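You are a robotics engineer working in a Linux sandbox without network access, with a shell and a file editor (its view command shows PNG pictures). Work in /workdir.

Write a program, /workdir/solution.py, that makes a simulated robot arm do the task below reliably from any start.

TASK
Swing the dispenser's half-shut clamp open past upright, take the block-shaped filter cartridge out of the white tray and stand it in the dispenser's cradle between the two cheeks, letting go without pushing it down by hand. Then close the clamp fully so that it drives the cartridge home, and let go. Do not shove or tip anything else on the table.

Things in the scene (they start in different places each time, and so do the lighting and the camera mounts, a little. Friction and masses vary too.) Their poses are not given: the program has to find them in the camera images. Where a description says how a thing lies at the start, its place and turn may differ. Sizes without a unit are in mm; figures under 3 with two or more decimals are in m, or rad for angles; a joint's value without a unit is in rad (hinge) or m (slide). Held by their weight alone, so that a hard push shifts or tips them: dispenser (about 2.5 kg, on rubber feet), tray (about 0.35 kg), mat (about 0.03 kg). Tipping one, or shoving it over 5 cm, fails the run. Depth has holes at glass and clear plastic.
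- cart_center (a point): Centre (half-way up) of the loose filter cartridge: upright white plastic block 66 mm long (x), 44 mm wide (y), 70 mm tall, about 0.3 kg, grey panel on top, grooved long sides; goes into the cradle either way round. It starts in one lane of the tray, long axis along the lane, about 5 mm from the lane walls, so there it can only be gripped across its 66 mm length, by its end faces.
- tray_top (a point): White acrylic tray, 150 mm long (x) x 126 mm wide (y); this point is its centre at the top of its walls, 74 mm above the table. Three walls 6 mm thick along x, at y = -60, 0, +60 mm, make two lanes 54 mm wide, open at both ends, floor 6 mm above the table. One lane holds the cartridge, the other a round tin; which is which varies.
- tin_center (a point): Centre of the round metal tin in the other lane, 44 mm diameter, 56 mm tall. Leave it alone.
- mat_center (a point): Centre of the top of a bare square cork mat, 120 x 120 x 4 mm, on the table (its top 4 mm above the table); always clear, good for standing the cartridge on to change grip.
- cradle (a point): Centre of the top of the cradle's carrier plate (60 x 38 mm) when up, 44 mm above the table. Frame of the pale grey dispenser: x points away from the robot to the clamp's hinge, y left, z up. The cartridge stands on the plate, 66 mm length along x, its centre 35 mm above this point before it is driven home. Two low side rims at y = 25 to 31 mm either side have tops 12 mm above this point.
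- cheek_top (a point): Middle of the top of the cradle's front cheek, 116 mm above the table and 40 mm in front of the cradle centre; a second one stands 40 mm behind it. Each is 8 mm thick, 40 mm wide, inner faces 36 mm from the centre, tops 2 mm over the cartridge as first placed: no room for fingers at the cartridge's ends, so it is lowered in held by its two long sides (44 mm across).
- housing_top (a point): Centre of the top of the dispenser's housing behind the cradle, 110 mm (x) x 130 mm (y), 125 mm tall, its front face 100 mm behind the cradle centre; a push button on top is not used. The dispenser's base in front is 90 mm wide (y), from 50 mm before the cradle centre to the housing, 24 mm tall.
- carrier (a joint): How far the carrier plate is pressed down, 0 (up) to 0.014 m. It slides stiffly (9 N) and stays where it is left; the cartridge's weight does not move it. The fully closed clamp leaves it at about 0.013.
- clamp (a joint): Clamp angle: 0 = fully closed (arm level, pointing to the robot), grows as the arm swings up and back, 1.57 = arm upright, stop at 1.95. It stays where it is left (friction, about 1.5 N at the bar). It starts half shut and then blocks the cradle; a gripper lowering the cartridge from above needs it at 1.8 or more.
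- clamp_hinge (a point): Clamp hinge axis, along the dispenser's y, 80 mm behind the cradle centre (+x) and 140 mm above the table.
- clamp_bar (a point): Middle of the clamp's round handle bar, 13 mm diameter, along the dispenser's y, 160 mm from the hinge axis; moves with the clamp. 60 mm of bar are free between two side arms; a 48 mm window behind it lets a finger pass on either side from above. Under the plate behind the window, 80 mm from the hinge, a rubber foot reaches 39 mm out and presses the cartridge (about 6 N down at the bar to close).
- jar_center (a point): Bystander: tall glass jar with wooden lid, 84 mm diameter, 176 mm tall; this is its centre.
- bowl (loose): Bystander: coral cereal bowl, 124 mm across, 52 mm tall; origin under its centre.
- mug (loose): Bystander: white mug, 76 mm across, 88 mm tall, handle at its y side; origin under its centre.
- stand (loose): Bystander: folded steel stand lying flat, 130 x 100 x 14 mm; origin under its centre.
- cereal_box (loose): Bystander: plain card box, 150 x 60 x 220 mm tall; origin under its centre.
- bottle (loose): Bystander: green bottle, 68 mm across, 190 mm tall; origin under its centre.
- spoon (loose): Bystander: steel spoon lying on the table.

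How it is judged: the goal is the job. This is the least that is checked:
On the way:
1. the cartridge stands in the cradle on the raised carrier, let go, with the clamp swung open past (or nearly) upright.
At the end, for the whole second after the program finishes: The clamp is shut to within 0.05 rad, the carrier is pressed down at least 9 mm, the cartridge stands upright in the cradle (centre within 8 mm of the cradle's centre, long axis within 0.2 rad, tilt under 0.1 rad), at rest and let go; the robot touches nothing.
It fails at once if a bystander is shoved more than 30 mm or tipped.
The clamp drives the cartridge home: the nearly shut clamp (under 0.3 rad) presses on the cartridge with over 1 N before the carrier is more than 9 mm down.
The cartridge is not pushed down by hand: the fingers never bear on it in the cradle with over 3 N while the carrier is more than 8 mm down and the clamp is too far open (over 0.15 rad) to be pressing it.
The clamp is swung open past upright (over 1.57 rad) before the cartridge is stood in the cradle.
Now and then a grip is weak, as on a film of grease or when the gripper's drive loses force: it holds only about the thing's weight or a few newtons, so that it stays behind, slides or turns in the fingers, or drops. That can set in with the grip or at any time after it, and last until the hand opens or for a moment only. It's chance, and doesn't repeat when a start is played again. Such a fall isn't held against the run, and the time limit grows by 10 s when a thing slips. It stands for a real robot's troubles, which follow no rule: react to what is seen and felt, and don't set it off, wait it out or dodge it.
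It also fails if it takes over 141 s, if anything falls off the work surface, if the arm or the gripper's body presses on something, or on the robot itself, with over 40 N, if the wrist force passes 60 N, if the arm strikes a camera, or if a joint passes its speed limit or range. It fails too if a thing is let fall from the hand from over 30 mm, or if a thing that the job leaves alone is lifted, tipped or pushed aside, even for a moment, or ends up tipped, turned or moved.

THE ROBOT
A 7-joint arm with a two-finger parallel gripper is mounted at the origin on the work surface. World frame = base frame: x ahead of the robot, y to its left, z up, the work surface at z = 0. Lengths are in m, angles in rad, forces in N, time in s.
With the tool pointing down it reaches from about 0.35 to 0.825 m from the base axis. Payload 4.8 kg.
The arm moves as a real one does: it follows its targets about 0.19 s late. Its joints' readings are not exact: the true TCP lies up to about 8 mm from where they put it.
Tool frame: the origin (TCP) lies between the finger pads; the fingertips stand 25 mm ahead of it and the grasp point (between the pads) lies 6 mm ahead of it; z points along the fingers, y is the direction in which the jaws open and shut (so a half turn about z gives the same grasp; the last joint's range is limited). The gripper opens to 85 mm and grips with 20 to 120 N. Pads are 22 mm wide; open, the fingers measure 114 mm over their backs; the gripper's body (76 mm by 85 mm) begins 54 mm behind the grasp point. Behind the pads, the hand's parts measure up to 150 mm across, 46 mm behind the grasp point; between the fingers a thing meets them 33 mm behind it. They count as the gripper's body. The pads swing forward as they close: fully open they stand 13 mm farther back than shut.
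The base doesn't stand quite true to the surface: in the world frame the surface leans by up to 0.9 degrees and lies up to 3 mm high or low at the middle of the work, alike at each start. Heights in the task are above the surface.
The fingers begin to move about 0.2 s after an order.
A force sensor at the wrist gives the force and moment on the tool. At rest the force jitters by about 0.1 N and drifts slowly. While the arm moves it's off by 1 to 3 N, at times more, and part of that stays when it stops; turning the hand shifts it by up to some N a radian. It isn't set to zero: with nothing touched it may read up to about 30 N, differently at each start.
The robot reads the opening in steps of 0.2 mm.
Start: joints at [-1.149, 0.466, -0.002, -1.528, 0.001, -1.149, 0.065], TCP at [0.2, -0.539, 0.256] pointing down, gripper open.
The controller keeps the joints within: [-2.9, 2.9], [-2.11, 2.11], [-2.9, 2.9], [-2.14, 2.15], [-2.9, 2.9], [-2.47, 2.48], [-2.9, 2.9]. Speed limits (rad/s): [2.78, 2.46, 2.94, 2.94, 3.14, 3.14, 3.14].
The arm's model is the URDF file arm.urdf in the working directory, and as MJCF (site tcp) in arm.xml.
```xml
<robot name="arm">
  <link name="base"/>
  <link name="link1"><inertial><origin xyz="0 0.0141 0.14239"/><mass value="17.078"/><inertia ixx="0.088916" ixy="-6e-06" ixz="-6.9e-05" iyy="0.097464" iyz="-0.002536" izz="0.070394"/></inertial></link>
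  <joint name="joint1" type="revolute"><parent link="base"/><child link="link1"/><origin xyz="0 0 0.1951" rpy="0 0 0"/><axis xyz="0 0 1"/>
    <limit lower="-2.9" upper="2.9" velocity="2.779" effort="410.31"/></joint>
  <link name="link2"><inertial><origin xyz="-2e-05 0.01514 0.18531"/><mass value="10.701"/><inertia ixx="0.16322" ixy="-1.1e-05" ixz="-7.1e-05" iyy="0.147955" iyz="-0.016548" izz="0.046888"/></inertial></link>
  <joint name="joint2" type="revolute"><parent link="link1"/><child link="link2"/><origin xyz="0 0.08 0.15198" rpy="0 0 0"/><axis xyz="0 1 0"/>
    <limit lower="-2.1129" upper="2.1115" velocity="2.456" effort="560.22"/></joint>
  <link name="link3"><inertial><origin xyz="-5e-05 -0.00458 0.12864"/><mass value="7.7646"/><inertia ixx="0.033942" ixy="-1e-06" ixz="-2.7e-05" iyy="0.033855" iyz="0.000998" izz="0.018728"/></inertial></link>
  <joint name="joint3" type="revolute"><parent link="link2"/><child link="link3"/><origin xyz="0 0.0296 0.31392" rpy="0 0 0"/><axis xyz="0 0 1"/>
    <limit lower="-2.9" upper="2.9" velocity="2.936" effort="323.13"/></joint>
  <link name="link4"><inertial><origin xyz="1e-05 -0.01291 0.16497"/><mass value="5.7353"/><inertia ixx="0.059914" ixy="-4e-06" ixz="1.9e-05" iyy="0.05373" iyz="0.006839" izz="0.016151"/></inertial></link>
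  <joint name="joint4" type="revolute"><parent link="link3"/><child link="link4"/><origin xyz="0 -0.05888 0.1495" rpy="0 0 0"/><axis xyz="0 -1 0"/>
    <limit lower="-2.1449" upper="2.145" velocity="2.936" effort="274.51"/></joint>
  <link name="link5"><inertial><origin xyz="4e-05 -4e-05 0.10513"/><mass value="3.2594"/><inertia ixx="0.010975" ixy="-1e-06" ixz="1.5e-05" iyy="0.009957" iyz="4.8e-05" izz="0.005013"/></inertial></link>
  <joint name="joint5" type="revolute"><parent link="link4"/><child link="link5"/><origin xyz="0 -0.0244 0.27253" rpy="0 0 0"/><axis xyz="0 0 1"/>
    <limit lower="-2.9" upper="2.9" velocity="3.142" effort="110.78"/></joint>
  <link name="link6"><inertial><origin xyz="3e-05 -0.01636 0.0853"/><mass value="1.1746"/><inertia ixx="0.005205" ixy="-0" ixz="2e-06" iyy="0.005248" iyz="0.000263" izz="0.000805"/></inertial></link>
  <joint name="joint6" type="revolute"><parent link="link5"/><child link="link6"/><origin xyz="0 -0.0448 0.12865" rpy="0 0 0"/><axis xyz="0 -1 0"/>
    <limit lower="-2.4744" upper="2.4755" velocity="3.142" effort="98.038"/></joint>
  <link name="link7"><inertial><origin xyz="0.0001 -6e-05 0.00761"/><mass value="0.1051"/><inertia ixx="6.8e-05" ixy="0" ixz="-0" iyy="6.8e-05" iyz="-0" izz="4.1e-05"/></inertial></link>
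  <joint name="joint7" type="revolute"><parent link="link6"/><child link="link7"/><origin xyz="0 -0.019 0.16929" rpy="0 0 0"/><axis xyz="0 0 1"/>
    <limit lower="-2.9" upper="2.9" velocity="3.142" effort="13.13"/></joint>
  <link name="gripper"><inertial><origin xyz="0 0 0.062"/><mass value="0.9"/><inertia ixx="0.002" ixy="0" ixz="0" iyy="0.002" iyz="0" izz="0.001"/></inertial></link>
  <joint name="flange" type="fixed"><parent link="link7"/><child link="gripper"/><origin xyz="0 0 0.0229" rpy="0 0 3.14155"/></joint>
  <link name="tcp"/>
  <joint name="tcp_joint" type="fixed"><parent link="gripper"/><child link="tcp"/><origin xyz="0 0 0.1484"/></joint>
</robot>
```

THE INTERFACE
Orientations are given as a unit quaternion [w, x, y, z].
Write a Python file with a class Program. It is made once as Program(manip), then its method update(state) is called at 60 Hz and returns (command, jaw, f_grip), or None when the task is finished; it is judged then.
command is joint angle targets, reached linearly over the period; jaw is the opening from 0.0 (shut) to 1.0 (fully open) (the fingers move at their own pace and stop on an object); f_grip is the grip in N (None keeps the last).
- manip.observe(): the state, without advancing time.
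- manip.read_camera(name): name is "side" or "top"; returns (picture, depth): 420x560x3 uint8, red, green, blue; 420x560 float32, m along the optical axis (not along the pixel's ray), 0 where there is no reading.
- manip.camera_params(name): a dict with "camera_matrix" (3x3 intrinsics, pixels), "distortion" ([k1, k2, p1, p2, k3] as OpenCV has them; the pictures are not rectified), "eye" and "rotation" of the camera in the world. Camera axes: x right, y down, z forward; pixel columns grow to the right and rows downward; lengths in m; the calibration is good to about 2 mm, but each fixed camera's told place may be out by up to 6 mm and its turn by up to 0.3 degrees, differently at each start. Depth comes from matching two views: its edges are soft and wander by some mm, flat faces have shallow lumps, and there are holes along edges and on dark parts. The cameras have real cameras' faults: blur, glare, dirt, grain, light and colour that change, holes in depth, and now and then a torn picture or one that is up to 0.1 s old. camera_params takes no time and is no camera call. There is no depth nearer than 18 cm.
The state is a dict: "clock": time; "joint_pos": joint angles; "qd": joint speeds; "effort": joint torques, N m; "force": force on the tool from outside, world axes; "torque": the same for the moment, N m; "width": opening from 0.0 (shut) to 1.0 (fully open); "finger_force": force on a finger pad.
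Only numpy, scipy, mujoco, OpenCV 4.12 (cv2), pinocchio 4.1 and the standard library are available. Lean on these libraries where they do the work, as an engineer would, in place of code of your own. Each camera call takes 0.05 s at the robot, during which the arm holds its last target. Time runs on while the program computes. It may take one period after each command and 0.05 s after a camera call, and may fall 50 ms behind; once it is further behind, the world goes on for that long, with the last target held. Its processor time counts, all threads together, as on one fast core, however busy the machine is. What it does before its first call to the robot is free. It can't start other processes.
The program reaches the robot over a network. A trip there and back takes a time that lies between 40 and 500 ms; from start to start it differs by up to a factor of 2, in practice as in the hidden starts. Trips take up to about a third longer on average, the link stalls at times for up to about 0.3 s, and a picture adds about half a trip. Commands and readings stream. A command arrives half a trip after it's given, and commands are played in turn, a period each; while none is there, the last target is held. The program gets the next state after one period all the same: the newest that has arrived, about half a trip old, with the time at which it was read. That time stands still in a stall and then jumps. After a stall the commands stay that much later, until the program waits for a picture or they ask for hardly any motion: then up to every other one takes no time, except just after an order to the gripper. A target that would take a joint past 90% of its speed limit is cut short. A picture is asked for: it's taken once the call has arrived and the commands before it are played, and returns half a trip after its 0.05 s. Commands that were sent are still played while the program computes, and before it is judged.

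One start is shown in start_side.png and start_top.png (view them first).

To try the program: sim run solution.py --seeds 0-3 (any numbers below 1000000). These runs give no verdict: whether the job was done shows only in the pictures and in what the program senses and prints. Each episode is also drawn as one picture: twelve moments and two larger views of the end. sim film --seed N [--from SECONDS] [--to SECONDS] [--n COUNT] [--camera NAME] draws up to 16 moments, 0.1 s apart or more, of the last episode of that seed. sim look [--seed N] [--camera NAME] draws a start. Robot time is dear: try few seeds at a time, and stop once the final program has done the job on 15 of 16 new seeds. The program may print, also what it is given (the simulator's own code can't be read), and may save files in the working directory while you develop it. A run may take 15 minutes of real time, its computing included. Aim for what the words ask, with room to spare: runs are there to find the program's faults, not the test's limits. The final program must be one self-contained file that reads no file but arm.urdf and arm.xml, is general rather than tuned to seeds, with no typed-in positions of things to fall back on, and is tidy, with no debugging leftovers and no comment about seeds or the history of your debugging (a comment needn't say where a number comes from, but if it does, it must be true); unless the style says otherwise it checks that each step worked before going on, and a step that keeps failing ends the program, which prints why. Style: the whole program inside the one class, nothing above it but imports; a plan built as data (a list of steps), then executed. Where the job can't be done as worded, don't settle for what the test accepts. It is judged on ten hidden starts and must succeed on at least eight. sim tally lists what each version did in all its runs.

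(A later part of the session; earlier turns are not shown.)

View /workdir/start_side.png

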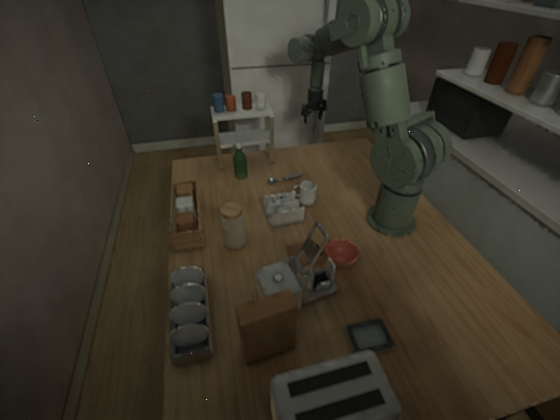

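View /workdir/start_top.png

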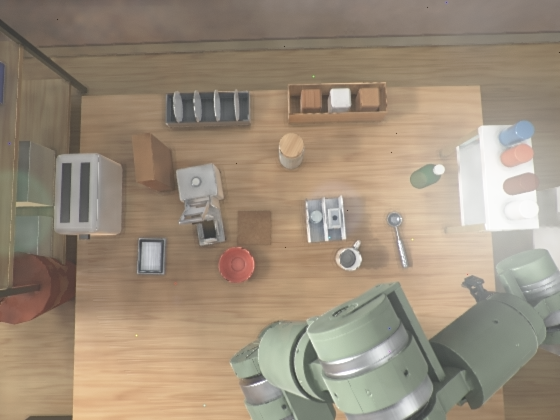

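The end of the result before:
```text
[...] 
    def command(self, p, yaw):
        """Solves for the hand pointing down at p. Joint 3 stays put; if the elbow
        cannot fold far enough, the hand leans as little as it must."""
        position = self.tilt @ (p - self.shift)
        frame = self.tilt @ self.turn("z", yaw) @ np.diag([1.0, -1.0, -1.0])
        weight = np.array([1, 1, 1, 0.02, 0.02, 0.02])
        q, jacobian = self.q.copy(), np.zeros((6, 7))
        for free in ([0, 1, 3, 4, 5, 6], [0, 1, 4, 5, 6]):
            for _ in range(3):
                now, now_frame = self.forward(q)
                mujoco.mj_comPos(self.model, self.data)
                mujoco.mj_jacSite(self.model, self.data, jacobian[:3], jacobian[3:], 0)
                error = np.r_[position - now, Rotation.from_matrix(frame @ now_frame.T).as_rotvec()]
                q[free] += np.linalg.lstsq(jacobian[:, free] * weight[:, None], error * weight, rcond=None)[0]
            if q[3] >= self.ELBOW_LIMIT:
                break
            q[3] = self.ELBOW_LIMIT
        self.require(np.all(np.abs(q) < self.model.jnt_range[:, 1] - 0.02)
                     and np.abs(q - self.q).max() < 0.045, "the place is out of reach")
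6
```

```bash
cd /workdir && wc -l solution.py && sed -n 1,450p solution.py
```

```bash
cd /workdir && sed -n '450,$p' solution.py
```

```text
901 solution.py
from collections import Counter, deque
from types import SimpleNamespace

import cv2
import mujoco
import numpy as np
from scipy import ndimage
from scipy.optimize import least_squares
from scipy.spatial.transform import Rotation


class Program:
    """Opens the dispenser's clamp, loads the filter cartridge and shuts the clamp.

    Positions are in the table frame: the side camera's world frame, levelled so
    that z is the height above the table. Things are found by fitting box models
    to depth pictures. Before each close move the side camera sights the wrist,
    which takes out the errors of the camera's pose and of the joint readings.
    Steps and motions are generators that yield once per control period.
    """

    class Failed(Exception):
        """A step's check did not hold."""

    DT = 1 / 60
    TRIES = 4

    # Models: boxes (x0, x1, y0, y1, z0, z1) in mm, each in its thing's own frame.
    DISPENSER = ((100.5, 209.5, -64, 64, 0, 125), (143, 167, -12, 12, 125, 133),
                 (-50, 100, -45, 45, 0, 24), (-30, 30, -19, 19, 0, 44),
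                 (-44, -36, -20, 20, 0, 116), (36, 44, -20, 20, 0, 116),
                 (-24, 24, 25, 31, 0, 56), (-24, 24, -31, -25, 0, 56),
                 (70, 100, 37, 45, 0, 151), (70, 100, -45, -37, 0, 151))
    CLAMP = ((-160, 0, 30, 36, -6, 6), (-160, 0, -36, -30, -6, 6),
             (-166, -154, -36, 36, -6, 6), (-5, 5, -36, 36, -5, 5),
             (-102, -54, -30, 30, -6, 2), (-87, -73, -18, 18, -39, 0))
    TRAY = ((-75, 75, -63, -57, 0, 74), (-75, 75, -3, 3, 0, 74),
            (-75, 75, 57, 63, 0, 74), (-75, 75, -63, 63, 0, 6))
    TIN = ((-20, 20, -20, 20, 6, 62),)
    CARTRIDGE = ((-33, 33, -22, 22, -35, 35),)
    # The hand about the TCP, z up, with its jaws on the cartridge's long sides.
    HAND = ((-11, 11, 22, 32, -22, 15), (-11, 11, -32, -22, -22, 15),
            (-16, 16, -62, 62, 15, 90), (-35, 35, -38, 38, 55, 300))
    # Room the open hand and a held cartridge take: half x, half y, underside.
    HAND_ROOM = ((0.014, 0.057, -0.025), (0.020, 0.075, 0.010), (0.043, 0.043, 0.048))

    LENGTH, WIDTH, HEIGHT = 0.066, 0.044, 0.070
    MAT_TOP, TRAY_FLOOR, TRAY_TOP = 0.004, 0.006, 0.074
    PLATE_TOP, RIM_TOP, CHEEK_TOP = 0.044, 0.056, 0.116
    HINGE, CLAMP_ARM, BAR_RADIUS = (0.080, 0.0, 0.140), 0.160, 0.0065
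    CLAMP_OPEN, CLAMP_LOW = 1.88, 0.5

    STROKE, FINGERTIP, GRIP_FORCE = 0.085, 0.025, 20.0
    HOLD = 0.054            # TCP above the underside of the held cartridge
    FORK, FORK_OPEN = 0.019, 0.052  # jaw openings: loose round the bar, and clear of it
    SENSOR = 0.171          # force sensor above the TCP
    TUBE_RADIUS, DRUM_RADIUS, DRUM_HEIGHT = 0.0315, 0.048, 0.3406
    ELBOW_LIMIT = -2.11
    TRAVEL_HEIGHT = 0.365   # the fingertips clear the upright clamp
    # Paces: speed, acceleration. The arm strays some mm from its path at the quick ones.
    FAST, CARRY, GENTLE, SLOW = (0.55, 0.9), (0.3, 0.5), (0.12, 0.18), (0.055, 0.06)

    BLUR = 0.95             # of the depth pictures, in pixels
    SIDE_OFFSET = (-0.0016, 0.0007)  # the cradle as felt, less the cradle as the side camera sees it
    CELL = 0.004            # height map grid
    AREA = ((0.28, -0.60), (0.88, 0.60))

    def __init__(self, manip):
        self.manip = manip
        self.model = mujoco.MjModel.from_xml_path("arm.xml")
        self.data = mujoco.MjData(self.model)
        self.cameras = {name: self.make_camera(name) for name in ("top", "side")}
        self.history = deque(maxlen=90)
        self.jaw = self.STROKE
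        self.held, self.pinch = None, 0.0  # size of what is gripped, and the pad force on it
        self.tilt, self.shift = np.eye(3), np.zeros(3)  # link between arm and table frame
        # A failed step is followed by its recovery, which names the step to go on from.
        self.plan = [
            dict(name="survey", do=self.survey, recover=None),
            dict(name="open clamp", do=self.open_clamp, recover=self.reopen),
            dict(name="take by the ends", do=self.take_by_ends, recover=self.find_again),
            dict(name="stand on mat", do=self.stand_on_mat, recover=self.find_again),
            dict(name="take by the sides", do=self.take_by_sides, recover=self.find_again),
            dict(name="stand in cradle", do=self.stand_in_cradle, recover=self.find_again),
            dict(name="check cradle", do=self.check_cradle, recover=self.find_again),
            dict(name="lower clamp", do=self.lower_clamp, recover=self.reclose),
            dict(name="press clamp", do=self.press_clamp, recover=self.reclose),
        ]
        self.runner = self.execute()

    # ------------------------------------------------------------ execution

    def update(self, state):
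        self.state = state
        self.history.append(state)
        try:
            next(self.runner)
        except StopIteration:
            return None
        return self.q.copy(), self.jaw / self.STROKE, self.GRIP_FORCE

    def execute(self):
        self.q = np.array(self.state["joint_pos"])
        self.home, self.force_bias = self.q.copy(), np.array(self.state["force"])
        self.p, self.yaw = self.tool_pose(self.q)
        names = [step["name"] for step in self.plan]
        failures, index, recovering = Counter(), 0, False
        while index < len(self.plan):
            step = self.plan[index]
            try:
                if recovering:
                    index = names.index((yield from step["recover"]()))
                    recovering = False
                else:
                    yield from step["do"]()
                    self.say(f"{step['name']}: done")
                    index += 1
            except self.Failed as why:
                self.say(f"{step['name']}: {why}")
                failures[index] += 1
                if failures[index] == self.TRIES:
                    self.say(f"giving up: '{step['name']}' failed {self.TRIES} times")
                    return
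                recovering = step["recover"] is not None
        self.say("finished: the clamp is shut on the cartridge")

    def say(self, text):
        print(f"{self.state['clock']:6.1f} s  {text}")

    def require(self, condition, why):
        if not condition:
            raise self.Failed(why)

    # ---------------------------------------------------------------- steps

    def survey(self):
        """Finds the dispenser, the tray, the cartridge, the mat and all obstacles."""
        yield
        top, side = self.look("top", 3, level=True), self.look("side", 3, level=True)
        self.tilt = Rotation.from_matrix([top.tilt, side.tilt]).mean().as_matrix()
        self.p, self.yaw = self.tool_pose(self.q)

        guess = self.match(self.height_map(top), self.DISPENSER, ceiling=0.14)
        guess = np.r_[guess, self.rough_clamp_angle(top, guess)]
        from_top = self.fit_dispenser(top, guess)
        from_side = self.fit_dispenser(side, from_top)
        gap = from_side - from_top
        self.require(np.all(np.abs(gap) < (0.025, 0.025, 0.05, 0.1)),
                     "the cameras disagree about the dispenser")
        self.side_bias = np.r_[self.SIDE_OFFSET, -gap[2:] / 2]
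        self.dispenser = from_side + self.side_bias
        self.cameras["top"].eye[:2] += self.dispenser[:2] - from_top[:2]
        top.points[..., :2] += self.dispenser[:2] - from_top[:2]

        heights = self.height_map(top)
        self.find_tray(top, heights)
        self.mat = self.find_mat(top, heights)
        self.note_obstacles(heights)

    def open_clamp(self):
        if self.dispenser[3] < self.CLAMP_OPEN - 0.06:
            yield from self.swing_clamp(self.CLAMP_OPEN)
        self.require(self.dispenser[3] > self.CLAMP_OPEN - 0.06,
                     f"the clamp stands at only {self.dispenser[3]:.2f} rad")

    def take_by_ends(self):
        yield from self.take(self.LENGTH, self.cartridge.yaw + np.pi / 2)

    def stand_on_mat(self):
        """Stands the cartridge on the mat, turned so that both grips have room."""
        spot = np.r_[self.mat, self.MAT_TOP + self.HOLD]
        turns = self.yaw + np.radians(np.arange(-90, 91, 10))
        room = [min(self.clearance(spot, yaw), self.clearance(spot, yaw + np.pi / 2), 0.03)
                - 0.002 * abs(yaw - self.yaw) for yaw in turns]
        yaw = self.reachable_yaw(turns[np.argmax(room)], spot)
        slid = yield from self.set_down(yaw)
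        self.require(slid < 0.008, f"the cartridge had slid {slid * 1000:.0f} mm in the fingers")
        self.cartridge = SimpleNamespace(xy=self.mat, base=self.MAT_TOP, yaw=yaw + np.pi / 2, placed=True)

    def take_by_sides(self):
        yield from self.take(self.WIDTH, self.cartridge.yaw)

    def stand_in_cradle(self):
        """Lowers the cartridge between the cheeks until the plate takes its weight."""
        hover = self.CHEEK_TOP + self.HOLD + 0.040
        target = self.at_dispenser(-0.005, 0, hover)
        yield from self.carry(target, self.reachable_yaw(self.dispenser[2], target))
        self.pinch = self.state["finger_force"]
        view = yield from self.sight_dispenser()
        self.require(self.dispenser[3] > 1.78, "the clamp is no longer open")
        offset, slid = self.sight_in_hand(view)
        yaw = self.reachable_yaw(self.dispenser[2], target)
        cheeks, rims, plate = np.array([self.CHEEK_TOP, self.RIM_TOP, self.PLATE_TOP]) + self.HOLD + slid
        yield from self.move(self.at_dispenser(*-offset, cheeks + 0.005), yaw, self.GENTLE)
        yield from self.settle()
        unloaded, rim_met = self.wrench(), False
        for _ in range(self.TRIES + 1):
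            touch = yield from self.feel_down([(cheeks - 0.003, 0.004), (rims + 0.003, 0.018),
                                               (plate + 0.003, 0.005), (plate - 0.016, 0.002)],
                                              unloaded=unloaded)
            self.require(touch, "the cartridge did not meet the carrier plate")
            aim, axis = self.to_local(self.p[:2], self.dispenser), np.argmax(np.abs(touch.push[:2]))
            if touch.z < plate + 0.003:
                break
            if abs(touch.push[axis]) > touch.push[2]:
                self.say("the cartridge is wedged: moving over")
                aim[axis] += 0.002 * np.sign(touch.push[axis])
            elif touch.z > cheeks - 0.015:
                self.say("the cartridge met a cheek: moving over")
                aim[0] -= 0.003 * np.sign(touch.lever[0])
            elif abs(touch.z - rims) < 0.005 and abs(touch.lever[1]) > 0.012 and not rim_met:
                self.say("the cartridge met a rim: moving over")
                aim[1] -= 0.003 * np.sign(touch.lever[1])
                rim_met = True
            elif touch.push[2] > 3.0:
                self.say("the cartridge had slid in the fingers and landed early")
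                break
            else:
                continue
            # A shorter retreat would be lost in the joints' friction.
            yield from self.move(self.at_dispenser(*aim, touch.z + 0.011), yaw, self.GENTLE)
        else:
            raise self.Failed("the cartridge does not go into the cradle")
        yield from self.let_go(self.STROKE)

    def check_cradle(self):
        yield from self.move(self.p + (0, 0, 0.05), self.yaw, self.GENTLE)
        yield from self.hover_over_bar()
        view = yield from self.sight_dispenser()
        centre = self.PLATE_TOP + self.HEIGHT / 2
        frame = self.turn("z", self.dispenser[2])
        found = self.fit(
            view, lambda v: [(frame, self.at_dispenser(0, v[0], centre + v[1]), self.CARTRIDGE)],
            [(0, dz) for dz in (0, -0.012, 0.012)], (0.002, 0.002),
            fixed=self.dispenser_solids(self.dispenser))
        self.require(found.support > 0.5 and abs(found.value[0]) < 0.008 and found.value[1] < 0.006,
                     "the cartridge is not seen standing in the cradle")
        self.check_carrier(-found.value[1])

    def check_carrier(self, sunk):
        if sunk > 0.006:
            self.say(f"warning: the carrier is already {sunk * 1000:.0f} mm down and cannot be raised")

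    def lower_clamp(self):
        if self.dispenser[3] > self.CLAMP_LOW + 0.12:
            yield from self.swing_clamp(self.CLAMP_LOW)
        self.require(self.dispenser[3] <= self.CLAMP_LOW + 0.12,
                     f"the clamp still stands at {self.dispenser[3]:.2f} rad")

    def press_clamp(self):
        """Presses the bar down with the shut fingertips until the clamp meets its stop."""
        start = max(self.dispenser[3], 0.1) + 0.14
        above = self.press_point(start)
        yield from self.rise(above[2] + 0.005)
        self.jaw = 0.0
        yield from self.move(np.r_[above[:2], self.p[2]], self.reachable_yaw(self.dispenser[2], above))
        yield from self.move(above, self.yaw, self.GENTLE)
        yield from self.settle()
        unloaded = self.wrench()
        for first, last, pace in ((start, 0.19, self.GENTLE), (0.19, 0.025, self.SLOW)):
            yield from self.follow(lambda u: (self.press_point(first + u * (last - first)), self.yaw),
                                   self.duration(abs(last - first) * self.CLAMP_ARM, pace))
        shut = self.press_point(0.0)[2]
        touch = yield from self.feel_down([(shut - 0.007, 0.002)], force=13.0, unloaded=unloaded)
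        self.require(touch, "the clamp's stop was not felt")
        yield from self.move(self.p + (0, 0, 0.02), self.yaw, self.GENTLE)
        yield from self.rise(self.TRAVEL_HEIGHT - 0.08)
        self.dispenser[3] = (touch.z - shut) / self.CLAMP_ARM
        felt = self.dispenser[3]
        yield from self.sight_dispenser()
        self.say(f"clamp angle: felt {felt:.3f} rad, seen {self.dispenser[3]:.3f} rad")
        self.require(felt < 0.035 and self.dispenser[3] < 0.05, "the clamp is not shut")

    # ----------------------------------------------------------- recoveries

    def reopen(self):
        yield from self.leave_bar(np.arange(0, 2.0, 0.1))
        return "open clamp"

    def reclose(self):
        yield from self.leave_bar(np.arange(0, 2.0, 0.1))
        return "lower clamp"

    def find_again(self):
        """Empties the hand, clears the view and looks for the cartridge."""
        if self.held and self.holding():
            yield from self.set_down(self.reachable_yaw(self.yaw, self.mat))
        yield from self.let_go(self.STROKE)
        yield from self.travel(*self.tool_pose(self.home))
        yield from self.settle()
        self.cartridge = self.find_cartridge(self.look("top", 3))
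        where = self.to_local(self.cartridge.xy, self.dispenser)
        if np.all(np.abs(where) < 0.008) and self.cartridge.base < self.PLATE_TOP + 0.005:
            self.check_carrier(self.PLATE_TOP - self.cartridge.base)
            return "lower clamp"
        spot = np.r_[self.cartridge.xy, self.cartridge.base + self.HOLD]
        if self.clearance(spot, self.cartridge.yaw) > 0.004:
            return "take by the sides"
        return "take by the ends"

    # --------------------------------------------------------------- skills

    def swing_clamp(self, goal):
        """Moves the bar to an angle, held loosely so the stiff arm cannot drag the dispenser."""
        if np.linalg.norm(self.p - self.over_bar()) > 0.015:
            yield from self.hover_over_bar()
            yield from self.sight_wrist()
        start, yaw = self.dispenser[3], self.reachable_yaw(self.dispenser[2] + np.pi / 2, self.p)
        yield from self.move(self.fork_point(start), yaw, self.GENTLE)
        yield from self.set_jaw(self.FORK)
        play = self.FORK / 2 - self.BAR_RADIUS
        end = goal + np.sign(goal - start) * play / (self.CLAMP_ARM * np.sin(goal))
        yield from self.follow(lambda u: (self.fork_point(start + u * (end - start)), yaw),
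                               self.duration(abs(end - start) * self.CLAMP_ARM, self.GENTLE))
        self.dispenser[3] = goal
        yield from self.leave_bar(goal + np.linspace(-0.2, 0.2, 5))

    def over_bar(self):
        return self.fork_point(self.dispenser[3]) + (0, 0, 0.055)

    def hover_over_bar(self):
        yield from self.rise(self.TRAVEL_HEIGHT)
        self.jaw = self.FORK_OPEN
        yield from self.travel(self.over_bar(), self.reachable_yaw(self.dispenser[2] + np.pi / 2, self.dispenser))

    def leave_bar(self, angles):
        """Opens the jaws well clear of the bar, rises off it and measures the clamp."""
        yield from self.let_go(self.FORK_OPEN)
        yield from self.move(self.p + (0, 0, 0.055), self.yaw, self.GENTLE)
        yield from self.sight_dispenser(angles)

    def fork_point(self, angle):
        """TCP with the bar between the pads. The pads outrun the bar in height where
        its arc is steep, so their friction helps it along instead of jamming it."""
        return self.bar(angle) + (0, 0, np.interp(angle, (0.4, 1.25), (-0.006, 0.015)))

    def press_point(self, angle):
        """TCP with the shut fingertips on the bar; they outrun it towards the robot."""
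        lead = self.turn("z", self.dispenser[2]) @ (0.008 * np.tan(angle) - 0.002, 0, 0)
        return self.bar(angle) + lead + (0, 0, self.BAR_RADIUS + self.FINGERTIP)

    def take(self, size, yaw):
        """Grips the standing cartridge across the given size."""
        cartridge = self.cartridge
        grasp = np.r_[cartridge.xy, cartridge.base + self.HOLD]
        above = np.r_[cartridge.xy, cartridge.base + self.HEIGHT + self.FINGERTIP + 0.005]
        yaw = self.reachable_yaw(yaw, grasp)
        self.jaw = self.STROKE
        if cartridge.placed:
            yield from self.move(above, self.yaw, self.CARRY)
            yield from self.move(above, yaw)
        else:
            yield from self.travel(above + (0, 0, 0.012), yaw)
            yield from self.sight_wrist()
            yield from self.move(above, yaw, self.GENTLE)
        cartridge.placed = False
        yield from self.move(grasp, yaw, self.GENTLE)
        yield from self.settle()
        yield from self.set_jaw(0.0)
        self.require(abs(self.opening() - size) < 0.003,
                     f"the jaws closed to {self.opening() * 1000:.0f} mm")
        self.require(self.state["finger_force"] > 0.4 * self.GRIP_FORCE, "the grip is weak")
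        self.held, self.pinch = size, self.state["finger_force"]

    def carry(self, target, yaw):
        """Lifts, slowly where there is little room, and takes the cartridge to the target."""
        pace = self.SLOW if self.clearance(self.p, self.yaw, loaded=True) < 0.01 else self.CARRY
        for point, turn in self.route(target, yaw):
            yield from self.move(point, turn, pace)
            pace = self.CARRY

    def set_down(self, yaw):
        """Lowers the cartridge on to the mat and lets go; returns how far it had slid.
        The way down is slow from the height at which a slid cartridge could land."""
        z = self.MAT_TOP + self.HOLD
        yield from self.carry(np.r_[self.mat, z + 0.032], yaw)
        touch = yield from self.feel_down([(z + 0.002, 0.004), (z - 0.008, 0.002)])
        self.require(touch, "the cartridge did not meet the mat")
        yield from self.let_go(self.STROKE)
        return touch.z - z

    def let_go(self, opening):
        self.held = None
        yield from self.set_jaw(opening)

    def set_jaw(self, opening):
        """Orders an opening and waits until the fingers reach it or stop on something."""
        closing = opening < self.opening()
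        self.jaw = opening
        for tick in range(150):
            yield
            widths = [state["width"] * self.STROKE for state in list(self.history)[-12:]]
            fresh = self.history[-1]["clock"] - self.history[-12]["clock"] > 0.1
            gripping = closing and self.state["finger_force"] > 0.4 * self.GRIP_FORCE
            if abs(widths[-1] - opening) < 0.002 or (gripping and fresh and np.ptp(widths) < 0.0005):
                return

    def opening(self):
        return self.state["width"] * self.STROKE

    def holding(self):
        return self.opening() > self.held - 0.005

    def feel_down(self, stages, force=1.5, unloaded=None):
        """Goes down through (height, speed) stages until something is felt, and eases off it.
        A held cartridge that only rubs on something gives way sideways and goes on.

        Returns None, or the touch: the TCP's height, and along the dispenser's axes
        the push on the hand and the place under the hand where it acts.
        """
        if unloaded is None:
            yield from self.settle()
            unloaded = self.wrench()
        floor, speed = stages[-1][0], 0.0
        for _ in range(int(30 / self.DT)):
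            reached = self.tool_pose(self.state["joint_pos"])[0][2]
            push = (self.wrench(2) - unloaded)[:3]
            rub = np.linalg.norm(push[:2]) if self.held else 0.0
            if push[2] > force + min(0.7 * rub, 10.0):
                break
            if reached < floor + 0.001:
                return None
            speed = min(next((v for z, v in stages if self.p[2] > z), stages[-1][1]), speed + 0.02 * self.DT)
            if rub > 2.0 or (self.held and abs(self.state["finger_force"] - self.pinch) > 1.5):
                speed = min(speed, 0.0045)  # it rubs, or has shifted in the fingers and may land early
            aside = 0.002 * self.DT * push[:2] / rub if rub > 2.0 else 0.0
            # The target waits for the readings, so a stalled link cannot drive the arm in deep.
            lowest = max(floor, min(reached - 0.001 - 0.7 * speed, self.p[2]))
            self.command(np.r_[self.p[:2] + aside, max(self.p[2] - speed * self.DT, lowest)], self.yaw)
            yield from self.tick()
        else:
            raise self.Failed("the arm does not follow")
        peak = self.wrench(2) - unloaded
        for lift in np.interp(np.arange(36), (0, 15, 30), (0.002, 0.002, 0.0005)):
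            self.command(np.r_[self.p[:2], reached + lift], self.yaw)
            yield
            peak = max(peak, self.wrench(3) - unloaded, key=lambda w: np.linalg.norm(w[:3]))
        frame = self.turn("z", self.dispenser[2])
        push, moment = peak[:3] @ frame, peak[3:] @ frame
        depth = self.SENSOR + self.HOLD
        lever = np.array([-moment[1] - depth * push[0], moment[0] - depth * push[1]]) / max(push[2], 1.0)
        return SimpleNamespace(z=reached, push=push, lever=lever)

    def wrench(self, count=10):
        return np.mean([np.r_[s["force"], s["torque"]] for s in list(self.history)[-count:]], axis=0)

    # --------------------------------------------------------------- motion

    def tool_pose(self, q):
        position, frame = self.forward(q)
```

```text
        position, frame = self.forward(q)
        frame = self.tilt.T @ frame
        yaw = np.arctan2(frame[1, 0], frame[0, 0])
        yaw += 2 * np.pi * np.round((q[0] - q[6] - yaw) / (2 * np.pi))
        return position @ self.tilt + self.shift, yaw

    def forward(self, q):
        self.data.qpos[:] = q
        mujoco.mj_kinematics(self.model, self.data)
        site = self.data.site("tcp")
        return site.xpos.copy(), site.xmat.reshape(3, 3).copy()

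    def command(self, p, yaw):
        """Solves for the hand pointing down at p. Joint 3 stays put; if the elbow
        cannot fold far enough, the hand leans as little as it must."""
        position = self.tilt @ (p - self.shift)
        frame = self.tilt @ self.turn("z", yaw) @ np.diag([1.0, -1.0, -1.0])
        weight = np.array([1, 1, 1, 0.02, 0.02, 0.02])
        q, jacobian = self.q.copy(), np.zeros((6, 7))
        for free in ([0, 1, 3, 4, 5, 6], [0, 1, 4, 5, 6]):
            for _ in range(3):
                now, now_frame = self.forward(q)
                mujoco.mj_comPos(self.model, self.data)
                mujoco.mj_jacSite(self.model, self.data, jacobian[:3], jacobian[3:], 0)
                error = np.r_[position - now, Rotation.from_matrix(frame @ now_frame.T).as_rotvec()]
                q[free] += np.linalg.lstsq(jacobian[:, free] * weight[:, None], error * weight, rcond=None)[0]
            if q[3] >= self.ELBOW_LIMIT:
                break
            q[3] = self.ELBOW_LIMIT
        self.require(np.all(np.abs(q) < self.model.jnt_range[:, 1] - 0.02)
                     and np.abs(q - self.q).max() < 0.045, "the place is out of reach")
        self.q, self.p, self.yaw = q, np.array(p), yaw

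    def tick(self):
        yield
        self.require(not self.held or self.holding(), "the cartridge slipped out of the fingers")

    def duration(self, distance, pace, turn=0.0):
        speed, acceleration = pace
        return max(1.875 * distance / speed, np.sqrt(5.8 * distance / acceleration),
                   abs(turn), 0.8 * np.sqrt(abs(turn)))

    def follow(self, path, seconds, guarded=True):
        """Runs along path(u) with least jerk; on a hard contact it goes back there and fails."""
        limit = max(self.load() + 12, 28)
        for u in np.linspace(0, 1, int(np.ceil(seconds / self.DT)) + 1)[1:]:
            self.command(*path(u ** 3 * (10 - 15 * u + 6 * u * u)))
            yield from self.tick()
            if guarded and self.load() > limit:
                why = f"the hand met something with {self.load():.0f} N"
                yield from self.move(*self.tool_pose(self.history[-6]["joint_pos"]), guarded=False)
                raise self.Failed(why)

    def load(self):
        return np.linalg.norm(self.wrench(3)[:3] - self.force_bias)

    def move(self, target, yaw, pace=FAST, guarded=True):
        start, start_yaw = self.p, self.yaw
        seconds = self.duration(np.linalg.norm(target - start), pace, yaw - start_yaw)
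        yield from self.follow(
            lambda u: (start + u * (target - start), start_yaw + u * (yaw - start_yaw)), seconds, guarded)

    def rise(self, z):
        if z > self.p[2]:
            yield from self.move(np.r_[self.p[:2], z], self.yaw)

    def travel(self, target, yaw):
        """Takes the empty hand up, round the base over everything, and down to the target."""
        yield from self.rise(self.TRAVEL_HEIGHT)
        first, last = (np.array([np.hypot(*p[:2]), np.arctan2(p[1], p[0]), self.p[2], turn])
                       for p, turn in ((self.p, self.yaw), (target, yaw)))

        def path(u):
            radius, bearing, z, turn = first + u * (last - first)
            return np.array([radius * np.cos(bearing), radius * np.sin(bearing), z]), turn

        change = last - first
        distance = np.hypot(change[0], change[1] * max(first[0], last[0]))
        yield from self.follow(path, self.duration(distance, self.FAST, change[3] - change[1]))
        yield from self.move(target, yaw)

    def settle(self):
        """Waits until the readings show the arm at rest on its target."""
        goal = self.forward(self.q)[0]
        calm = 0
        for _ in range(100):
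            near = np.linalg.norm(self.forward(self.state["joint_pos"])[0] - goal) < 0.0012
            calm = calm + 1 if near and np.abs(self.state["qd"]).max() < 0.015 else 0
            if calm >= 8:
                return
            yield from self.tick()

    def reachable_yaw(self, yaw, place):
        """The equivalent hand turn that is nearest and within the last joint's range."""
        options = yaw + np.pi * np.arange(-3, 4)
        options = options[np.abs(np.arctan2(place[1], place[0]) + 0.07 - options) < 2.5]
        return options[np.argmin(np.abs(options - self.yaw))]

    def route(self, target, yaw):
        """Waypoints of the lowest short carry that keeps clear of all obstacles."""
        lowest = max(self.p[2] + 0.02, target[2])
        middle = (self.p[:2] + target[:2]) / 2
        vias = [middle + (dx, dy) for dx in np.arange(-0.15, 0.11, 0.05) for dy in (-0.05, 0, 0.05)]
        vias.sort(key=lambda v: np.linalg.norm(v - self.p[:2]) + np.linalg.norm(v - target[:2]))
        for z in np.arange(lowest, self.TRAVEL_HEIGHT + 0.06, 0.01):
            first, last = np.r_[self.p[:2], z, self.yaw], np.r_[target[:2], z, yaw]
            margin = min(self.clearance(end[:3], end[3], loaded=True) for end in (first, last))
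            if margin < 0.005:
                continue
            for via in [None] + vias:
                poses = [first, last] if via is None else [first, np.r_[via, z, (self.yaw + yaw) / 2], last]
                samples = (s for a, b in zip(poses, poses[1:]) for s in np.linspace(a, b, 14))
                if all(self.clearance(s[:3], s[3], loaded=True) >= min(0.8 * margin, 0.02) for s in samples):
                    return [(pose[:3], pose[3]) for pose in poses] + [(target, yaw)]
        raise self.Failed("there is no clear way to carry the cartridge")

    def clearance(self, p, yaw, loaded=False):
        """Sideways gap between the hand at a pose and the obstacles that reach up to it."""
        points = np.vstack([self.obstacles, self.dispenser_obstacles()])
        local = np.abs(self.to_local(points[:, :2], (p[0], p[1], yaw)))
        parts = self.HAND_ROOM + (((0.035, 0.035, -self.HOLD - 0.01),) if loaded else ())
        return min(np.linalg.norm(np.maximum(local[points[:, 2] > p[2] + under - 0.008] - (x, y), 0),
                                  axis=1).min(initial=1.0) for x, y, under in parts)

    # ------------------------------------------------------------- geometry

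    @staticmethod
    def turn(axis, angle):
        return cv2.Rodrigues(np.eye(3)["xyz".index(axis)] * angle)[0]

    @staticmethod
    def boxes(model):
        """A model as an array [box, axis, low or high] in m."""
        return np.reshape(model, (-1, 3, 2)) / 1000

    def to_local(self, xy, pose):
        return (xy - np.asarray(pose[:2])) @ self.turn("z", pose[2])[:2, :2]

    def at_dispenser(self, x, y, z):
        return np.r_[self.dispenser[:2], 0] + self.turn("z", self.dispenser[2]) @ (x, y, z)

    def bar(self, angle):
        return self.at_dispenser(*(self.HINGE + self.CLAMP_ARM * np.array([-np.cos(angle), 0, np.sin(angle)])))

    def dispenser_solids(self, pose):
        frame, origin = self.turn("z", pose[2]), np.r_[pose[:2], 0]
        return [(frame, origin, self.DISPENSER),
                (frame @ self.turn("y", pose[3]), origin + frame @ self.HINGE, self.CLAMP)]

    def dispenser_obstacles(self):
        """Points over the top faces of the dispenser's boxes, as it stands now."""
        grid = np.stack(np.meshgrid(*[np.linspace(0, 1, 6)] * 2, 1.0), axis=-1).reshape(-1, 1, 3)
        points = []
        for frame, origin, model in self.dispenser_solids(self.dispenser):
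            low, high = self.boxes(model).transpose(2, 0, 1)
            points.append((low + grid * (high - low)).reshape(-1, 3) @ frame.T + origin)
        return np.vstack(points)

    # ----------------------------------------------------------- perception

    def make_camera(self, name):
        params = self.manip.camera_params(name)
        pixels = np.stack(np.meshgrid(np.arange(560.0), np.arange(420.0)), axis=-1)
        ideal = cv2.undistortPoints(pixels.reshape(-1, 1, 2), np.asarray(params["camera_matrix"]),
                                    np.asarray(params["distortion"])).reshape(420, 560, 2)
        frame = Rotation.from_quat(params["rotation"], scalar_first=True).as_matrix()
        return SimpleNamespace(eye=np.array(params["eye"]), tilt=np.eye(3),
                               rays=cv2.convertPointsToHomogeneous(ideal.reshape(-1, 2))
                               .reshape(420, 560, 3) @ frame.T)

    def look(self, name, count, level=False):
        """Depth averaged over the pictures that agree, and its points in the table frame."""
        camera = self.cameras[name]
        pictures, frames = map(np.stack, zip(*[self.manip.read_camera(name) for _ in range(count)]))
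        good = (frames > 0) & (np.abs(frames - np.sort(frames, axis=0)[count // 2]) < 0.025)
        used = good.sum(axis=0)
        depth = np.where(used >= min(count, 2), (frames * good).sum(axis=0) / np.maximum(used, 1), np.nan)
        if level:
            self.level(camera, depth)
        return SimpleNamespace(eye=camera.eye, rays=camera.rays, tilt=camera.tilt, depth=depth,
                               points=camera.eye + camera.rays * depth[..., None], pictures=pictures)

    def level(self, camera, depth):
        """Turns and lifts a camera's pose so that the table it sees is z = 0."""
        points = (camera.eye + camera.rays * depth[..., None])[::2, ::2]
        points = points[np.all((points[..., :2] > self.AREA[0]) & (points[..., :2] < self.AREA[1]), axis=-1)]
        design, plane = np.c_[points[:, :2], np.ones(len(points))], np.zeros(3)
        for band in (0.025, 0.012, 0.008, 0.006, 0.006):
            near = np.abs(points[:, 2] - design @ plane) < band
            self.require(near.sum() > 1000, "the table is not seen")
            plane = np.linalg.lstsq(design[near], points[near, 2], rcond=None)[0]
        tilt = Rotation.from_rotvec([plane[1], -plane[0], 0]).as_matrix()
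        camera.eye = (camera.eye - (0, 0, plane[2])) @ tilt
        camera.rays = camera.rays @ tilt
        camera.tilt = camera.tilt @ tilt

    def cell_centres(self):
        (x0, y0), (x1, y1) = self.AREA
        axes = (np.arange(a + self.CELL / 2, b, self.CELL) for a, b in ((x0, x1), (y0, y1)))
        return np.stack(np.meshgrid(*axes, indexing="ij"), axis=-1)

    def cell_map(self, view, values):
        """The largest of the pixels' values over each cell of the work area; NaN where unseen."""
        result = np.full(self.cell_centres().shape[:2], np.nan)
        low = view.points[..., 2] < 0.32
        cells = np.floor((view.points[low][:, :2] - self.AREA[0]) / self.CELL).astype(int)
        inside = np.all((cells >= 0) & (cells < result.shape), axis=1)
        np.fmax.at(result, tuple(cells[inside].T), values[low][inside])
        return result

    def height_map(self, view):
        return self.cell_map(view, view.points[..., 2])

    def match(self, heights, model, ceiling):
        """The pose (x, y, yaw) at which a model best matches the height map."""
        known = (heights < ceiling).astype(np.float32)
        values = np.where(known, heights, 0).astype(np.float32)
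        boxes = self.boxes(model)
        middle = (boxes[:, :2, 0].min(axis=0) + boxes[:, :2, 1].max(axis=0)) / 2
        reach = int(np.linalg.norm(boxes[:, :2, 1].max(axis=0) - middle) / self.CELL) + 3
        offsets = (np.moveaxis(np.indices((2 * reach + 1,) * 2), 0, -1) - reach) * self.CELL
        best = (-np.inf,)
        for yaw in np.radians(np.arange(-90, 90, 5)):
            local = (self.to_local(offsets, (0, 0, yaw)) + middle)[..., None, :]
            inside = np.all((local >= boxes[:, :2, 0]) & (local <= boxes[:, :2, 1]), axis=-1)
            shape = cv2.GaussianBlur((inside * boxes[:, 2, 1]).max(axis=-1), (0, 0), 0.7).astype(np.float32)
            area = cv2.dilate(inside.any(axis=-1).astype(np.float32), np.ones((5, 5)))
            # The model's squared height where it is seen, less the squared misfit on and around it.
            score = sum(cv2.filter2D(image, -1, kernel, borderType=cv2.BORDER_CONSTANT)
                        for image, kernel in ((values, 3 * shape), (known, -0.5 * shape ** 2), (values ** 2, -1.5 * area)))
            cell = np.unravel_index(np.argmax(score), score.shape)
            best = max(best, (score[cell], cell, yaw))
        _, cell, yaw = best
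        return np.r_[self.cell_centres()[cell] - self.turn("z", yaw)[:2, :2] @ middle, yaw]

    def cast(self, eye, rays, solids, depth):
        """The depth picture with posed box models drawn into it."""
        for frame, origin, model in solids:
            inverse = np.ascontiguousarray((1 / (rays.reshape(-1, 3) @ frame)).T, np.float32)
            for box in (self.boxes(model) - ((eye - origin) @ frame)[:, None]).astype(np.float32):
                a, b = box[:, :1] * inverse, box[:, 1:] * inverse
                enter, leave = np.minimum(a, b).max(axis=0), np.maximum(a, b).min(axis=0)
                depth = np.minimum(depth, np.where(enter < leave, enter, np.inf).reshape(depth.shape))
        return depth

    def fit(self, view, solids, starts, steps, fixed=()):
        """Fits the values that pose solids(values) by drawing them and comparing depth.

        The result's support is the share of the solids' pixels that the picture bears out.
        """
        starts, steps = np.array(starts, float), np.array(steps)
        table = np.where(view.rays[..., 2] < -0.1, -view.eye[2] / view.rays[..., 2], 9).astype(np.float32)
        coarse = self.cast(view.eye, view.rays[::3, ::3],
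                           [solid for v in starts[[0, len(starts) // 2, -1]] for solid in solids(v)], table[::3, ::3])
        x, y, w, h = 3 * np.array(cv2.boundingRect((coarse < table[::3, ::3]).astype(np.uint8)))
        self.require(w > 0, "the place is out of the camera's view")
        window = np.s_[max(y - 8, 0):y + h + 6, max(x - 8, 0):x + w + 6]
        rays, seen = view.rays[window], view.depth[window]
        behind = self.cast(view.eye, rays, fixed, table[window])

        def draw(values):
            return cv2.GaussianBlur(self.cast(view.eye, rays, solids(values), behind), (0, 0), self.BLUR)

        def compare(values):
            drawn = draw(values)
            noise = 0.003 + 0.35 * cv2.dilate(np.hypot(*np.gradient(drawn)), np.ones((3, 3)))
            return drawn, noise, (seen - drawn) / noise

        value = min(starts, key=lambda v: np.nansum(np.minimum(np.abs(seen - draw(v)), 0.03)))
        for _ in range(8):
            _, noise, error = compare(value)
            valid = np.isfinite(error)
            slope = np.stack([((draw(value + d) - draw(value - d)) / (2 * noise))[valid]
                              for d in np.diag(steps)], axis=1)
            weight = 1 / (1 + (error[valid] / 1.5) ** 2) ** 2
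            change = np.linalg.solve(slope.T @ (slope * weight[:, None]) + 0.3 * np.eye(len(steps)),
                                     slope.T @ (weight * error[valid]))
            value = value + np.clip(1.3 * change, -2, 2) * steps
            if np.abs(change).max() < 0.08:
                break
        drawn = draw(value)
        without = cv2.GaussianBlur(behind, (0, 0), self.BLUR)
        own = (without - drawn > 0.02) & (seen > drawn - 0.05)
        borne_out = (np.abs(seen - drawn) < np.minimum(0.4 * (without - drawn), 0.025))[own]
        return SimpleNamespace(value=value, support=borne_out.sum() / max(own.sum(), 20))

    def rough_clamp_angle(self, view, pose):
        points = view.points[view.points[..., 2] > 0.16]
        x, y = self.to_local(points[:, :2], pose).T
        ahead, up = self.HINGE[0] - x, points[:, 2] - self.HINGE[2]
        near = (np.abs(y) < 0.045) & (np.abs(np.hypot(ahead, up) - self.CLAMP_ARM + 0.005) < 0.02)
        self.require(near.sum() > 5, "the clamp's bar is not seen")
        return np.median(np.arctan2(up[near], ahead[near]))

    def fit_dispenser(self, view, guess, angles=None):
        starts = [guess] if angles is None else [np.r_[guess[:3], angle] for angle in angles]
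        found = self.fit(view, self.dispenser_solids, starts, (0.002, 0.002, 0.015, 0.015))
        self.require(found.support > 0.6, "the dispenser is not seen")
        return found.value

    def find_tray(self, view, heights):
        """Finds the tray and, in one of its lanes, the cartridge."""
        def solids(v):
            frame, origin = self.turn("z", v[2]), np.r_[v[:2], 0]
            lane = np.sign(v[4]) * 0.03
            return [(frame, origin, self.TRAY),
                    (frame, origin + frame @ (v[3], v[4], self.TRAY_FLOOR + self.HEIGHT / 2), self.CARTRIDGE),
                    (frame, origin + frame @ (v[5], -lane, 0), self.TIN)]

        free = np.where(self.near_dispenser(self.cell_centres()), np.nan, heights)
        filled = self.TRAY + ((-25, 25, -52, 52, 0, 68),)
        pose = self.match(free, filled, ceiling=0.3)
        starts = [np.r_[pose, along, lane, tin] for lane in (-0.03, 0.03)
                  for along in np.arange(-0.03, 0.031, 0.01) for tin in (-0.02, 0, 0.02)]
        found = self.fit(view, solids, starts, (0.002, 0.002, 0.02, 0.002, 0.002, 0.003))
        centre = solids(found.value)[1][1]
        local = np.abs(self.to_local(self.cell_centres(), np.r_[centre[:2], found.value[2]]))
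        top = np.nanmedian(heights[np.all(local < (0.026, 0.014), axis=-1)])
        self.require(found.support > 0.6 and abs(top - self.TRAY_FLOOR - self.HEIGHT) < 0.007,
                     "the cartridge is not seen in the tray")
        self.tray = found.value[:3]
        self.cartridge = SimpleNamespace(xy=centre[:2], base=self.TRAY_FLOOR, yaw=self.tray[2], placed=False)

    def find_mat(self, view, heights):
        """The centre of the bare brown square that stands 4 mm above the table around it."""
        red, _, blue = np.moveaxis(view.pictures.mean(axis=0), -1, 0)
        warmth = self.cell_map(view, (red - blue) / (red + blue + 1))
        grey = warmth < 0.5 * np.nanmedian(warmth)
        known = np.isfinite(heights)
        smooth = cv2.blur(np.where(known, heights, 0), (3, 3)) / np.maximum(cv2.blur(known * 1.0, (3, 3)), 0.1)
        flat = known & (smooth < 2.4 * self.MAT_TOP)
        values = np.where(flat, np.minimum(smooth, 1.5 * self.MAT_TOP), 0)
        offsets = (np.moveaxis(np.indices((61, 61)), 0, -1) - 30) * self.CELL

        def mean(image, kernel):
            return cv2.filter2D(image.astype(float), -1, kernel / kernel.sum(), borderType=cv2.BORDER_CONSTANT)

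        best = (-np.inf,)
        for yaw in np.radians(np.arange(0, 90, 15)):
            size = np.abs(self.to_local(offsets, (0, 0, yaw))).max(axis=-1)
            square, border = size < 0.06, (size > 0.064) & (size < 0.085)
            step = mean(values, square) - mean(values, border) / np.maximum(mean(flat, border), 0.3)
            step -= self.MAT_TOP * (4 * mean(known & ~flat, square) + mean(grey, square))
            cell = np.unravel_index(np.argmax(step), step.shape)
            best = max(best, (step[cell], cell))
        self.require(best[0] > 0.4 * self.MAT_TOP, "the mat is not seen")
        return self.cell_centres()[best[1]]

    def near_dispenser(self, xy):
        x, y = np.moveaxis(self.to_local(xy, self.dispenser), -1, 0)
        return (x > -0.09) & (x < 0.22) & (np.abs(y) < np.where(x < 0.09, 0.06, 0.075))

    def note_obstacles(self, heights):
        """Keeps the scene without the cartridge, and its tall cells as obstacle points."""
        cells = self.cell_centres()
        local = np.abs(self.to_local(cells, np.r_[self.cartridge.xy, self.cartridge.yaw]))
        heights = np.where(np.all(local < (0.04, 0.025), axis=-1), self.TRAY_FLOOR, heights)
        self.background = np.where(self.near_dispenser(cells), np.nan, heights)
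        tall = ndimage.maximum_filter(np.nan_to_num(self.background), 2)[::2, ::2]
        self.obstacles = np.c_[cells[::2, ::2][tall > 0.015], tall[tall > 0.015]]

    def find_cartridge(self, view):
        """Finds the cartridge wherever it now stands, from what is new in the scene."""
        cells, heights = self.cell_centres(), self.height_map(view)
        cradle = np.all(np.abs(self.to_local(cells, self.dispenser)) < (0.034, 0.035), axis=-1)
        before = np.where(cradle, self.RIM_TOP, np.nan_to_num(self.background))
        before[self.near_dispenser(cells) & ~cradle] = np.inf
        new = ndimage.binary_closing(heights > before + 0.025)
        labels, count = ndimage.label(ndimage.binary_opening(new, np.ones((6, 6))))
        self.require(count, "the cartridge is not seen anywhere")
        blob = labels == np.argmax(np.bincount(labels.ravel())[1:]) + 1
        top = np.nanmedian(heights[ndimage.binary_erosion(blob, iterations=2)])
        centre, (a, b), angle = cv2.minAreaRect(cells[blob].astype(np.float32))
        yaw = np.radians(angle) + (np.pi / 2 if b > a else 0)
        self.require(top > self.HEIGHT - 0.006, "the cartridge has fallen over")
        fixed = self.dispenser_solids(self.dispenser) + [
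            (self.turn("z", self.tray[2]), np.r_[self.tray[:2], 0], self.TRAY)]
        found = self.fit(view, lambda v: [(self.turn("z", v[3]), v[:3], self.CARTRIDGE)],
                         [(*centre, top - self.HEIGHT / 2, yaw)], (0.002, 0.002, 0.002, 0.05), fixed)
        self.require(found.support > 0.6 and self.panel_seen(view, found.value[:2]),
                     "the cartridge is not standing upright")
        base = found.value[2] - self.HEIGHT / 2
        if base < 2.5 * self.TRAY_FLOOR:
            base = np.clip(base, 0, self.TRAY_FLOOR)
        return SimpleNamespace(xy=found.value[:2], base=base, yaw=found.value[3], placed=False)

    def panel_seen(self, view, xy):
        """Whether the face on top has the panel's dark spot in its middle."""
        shade = view.pictures.mean(axis=(0, 3))
        radius = np.linalg.norm(view.points[..., :2] - xy, axis=-1)
        return shade[radius < 0.01].min(initial=255) < 0.85 * np.median(shade[radius < 0.025])

    def sight_wrist(self):
        """Measures where the hand really is, from the wrist's upright tube (x, y) and the
        drum round joint 6 (z), and corrects the link between arm and table frame."""
        yield from self.settle()
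        view = self.look("side", 2)
        for _ in range(3):
            yield
        tcp, _ = self.tool_pose(self.state["joint_pos"])
        frame = self.tilt.T @ self.data.body("link6").xmat.reshape(3, 3)
        near = np.linalg.norm(view.points - tcp - (0, 0, 0.3), axis=-1) < 0.2
        points, rays = (view.points[near] - tcp) @ frame, view.rays[near] @ frame

        def axis_offset(along, span, centre, radius):
            across = [i for i in range(3) if i != along]
            inside = (points[:, along] > span[0]) & (points[:, along] < span[1])
            flat, sight = points[inside][:, across] - centre, rays[inside][:, across]
            sight = sight / np.linalg.norm(sight, axis=1, keepdims=True)
            offset = np.zeros(2)
            for band in (0.02, 0.012, 0.008):
                distance = np.linalg.norm(flat - offset, axis=1)
                facing = -np.sum((flat - offset) * sight, axis=1) > 0.5 * distance
                chosen = flat[facing & (np.abs(distance - radius) < band)]
                self.require(len(chosen) > 25, "the wrist is not seen")
                offset = least_squares(lambda o: np.linalg.norm(chosen - o, axis=1) - radius,
                                       offset, loss="cauchy", f_scale=0.002).x
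            return offset

        tube = axis_offset(2, (-0.275, -0.185), (0, 0), self.TUBE_RADIUS)
        drum = axis_offset(1, (0.095, 0.14), (0, -self.DRUM_HEIGHT), self.DRUM_RADIUS)
        error = frame @ np.r_[tube, drum[1]]
        self.require(np.linalg.norm(self.shift + error) < 0.03, "the wrist is not where the joints put it")
        self.shift, self.p = self.shift + error, self.p + error
        return view

    def sight_dispenser(self, angles=None):
        view = yield from self.sight_wrist()
        if angles is None:
            angles = self.dispenser[3] + np.array([-0.2, -0.1, -0.05, 0, 0.05])
        self.dispenser = self.fit_dispenser(view, self.dispenser - self.side_bias, angles) + self.side_bias
        return view

    def sight_in_hand(self, view):
        """Where the cartridge, held by its sides, is seen: its offset (x, y) from the TCP
        along the dispenser's axes, and how far it has slid down in the fingers."""
        frame = self.turn("z", self.dispenser[2])

        def solids(v):
            centre = self.p + frame @ (v[0], v[1], self.HEIGHT / 2 - self.HOLD - v[2])
            return [(frame @ self.turn("y", v[3]), centre, self.CARTRIDGE)]

        fixed = self.dispenser_solids(self.dispenser) + [(frame, self.p, self.HAND)]
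        starts = [(0, 0, slid, lean) for slid in np.arange(0, 0.036, 0.007) for lean in (0, -0.3, 0.3)]
        found = self.fit(view, solids, starts, (0.002, 0.002, 0.002, 0.05), fixed)
        lean = found.value[3]
        self.require(found.support > 0.4, "the cartridge is not seen in the hand")
        self.require(abs(lean) < 0.17, f"the cartridge has turned {lean:.2f} rad in the fingers")
        # A lean this small is mostly noise, and would blur the offset.
        x, y, slid = self.fit(view, lambda v: solids((*v, 0)), [found.value[:3]], (0.002,) * 3, fixed).value
        self.require(slid < 0.02, f"the cartridge has slid {slid * 1000:.0f} mm in the fingers")
        return np.array([x, y]), slid if slid > 0.005 else 0.0
```

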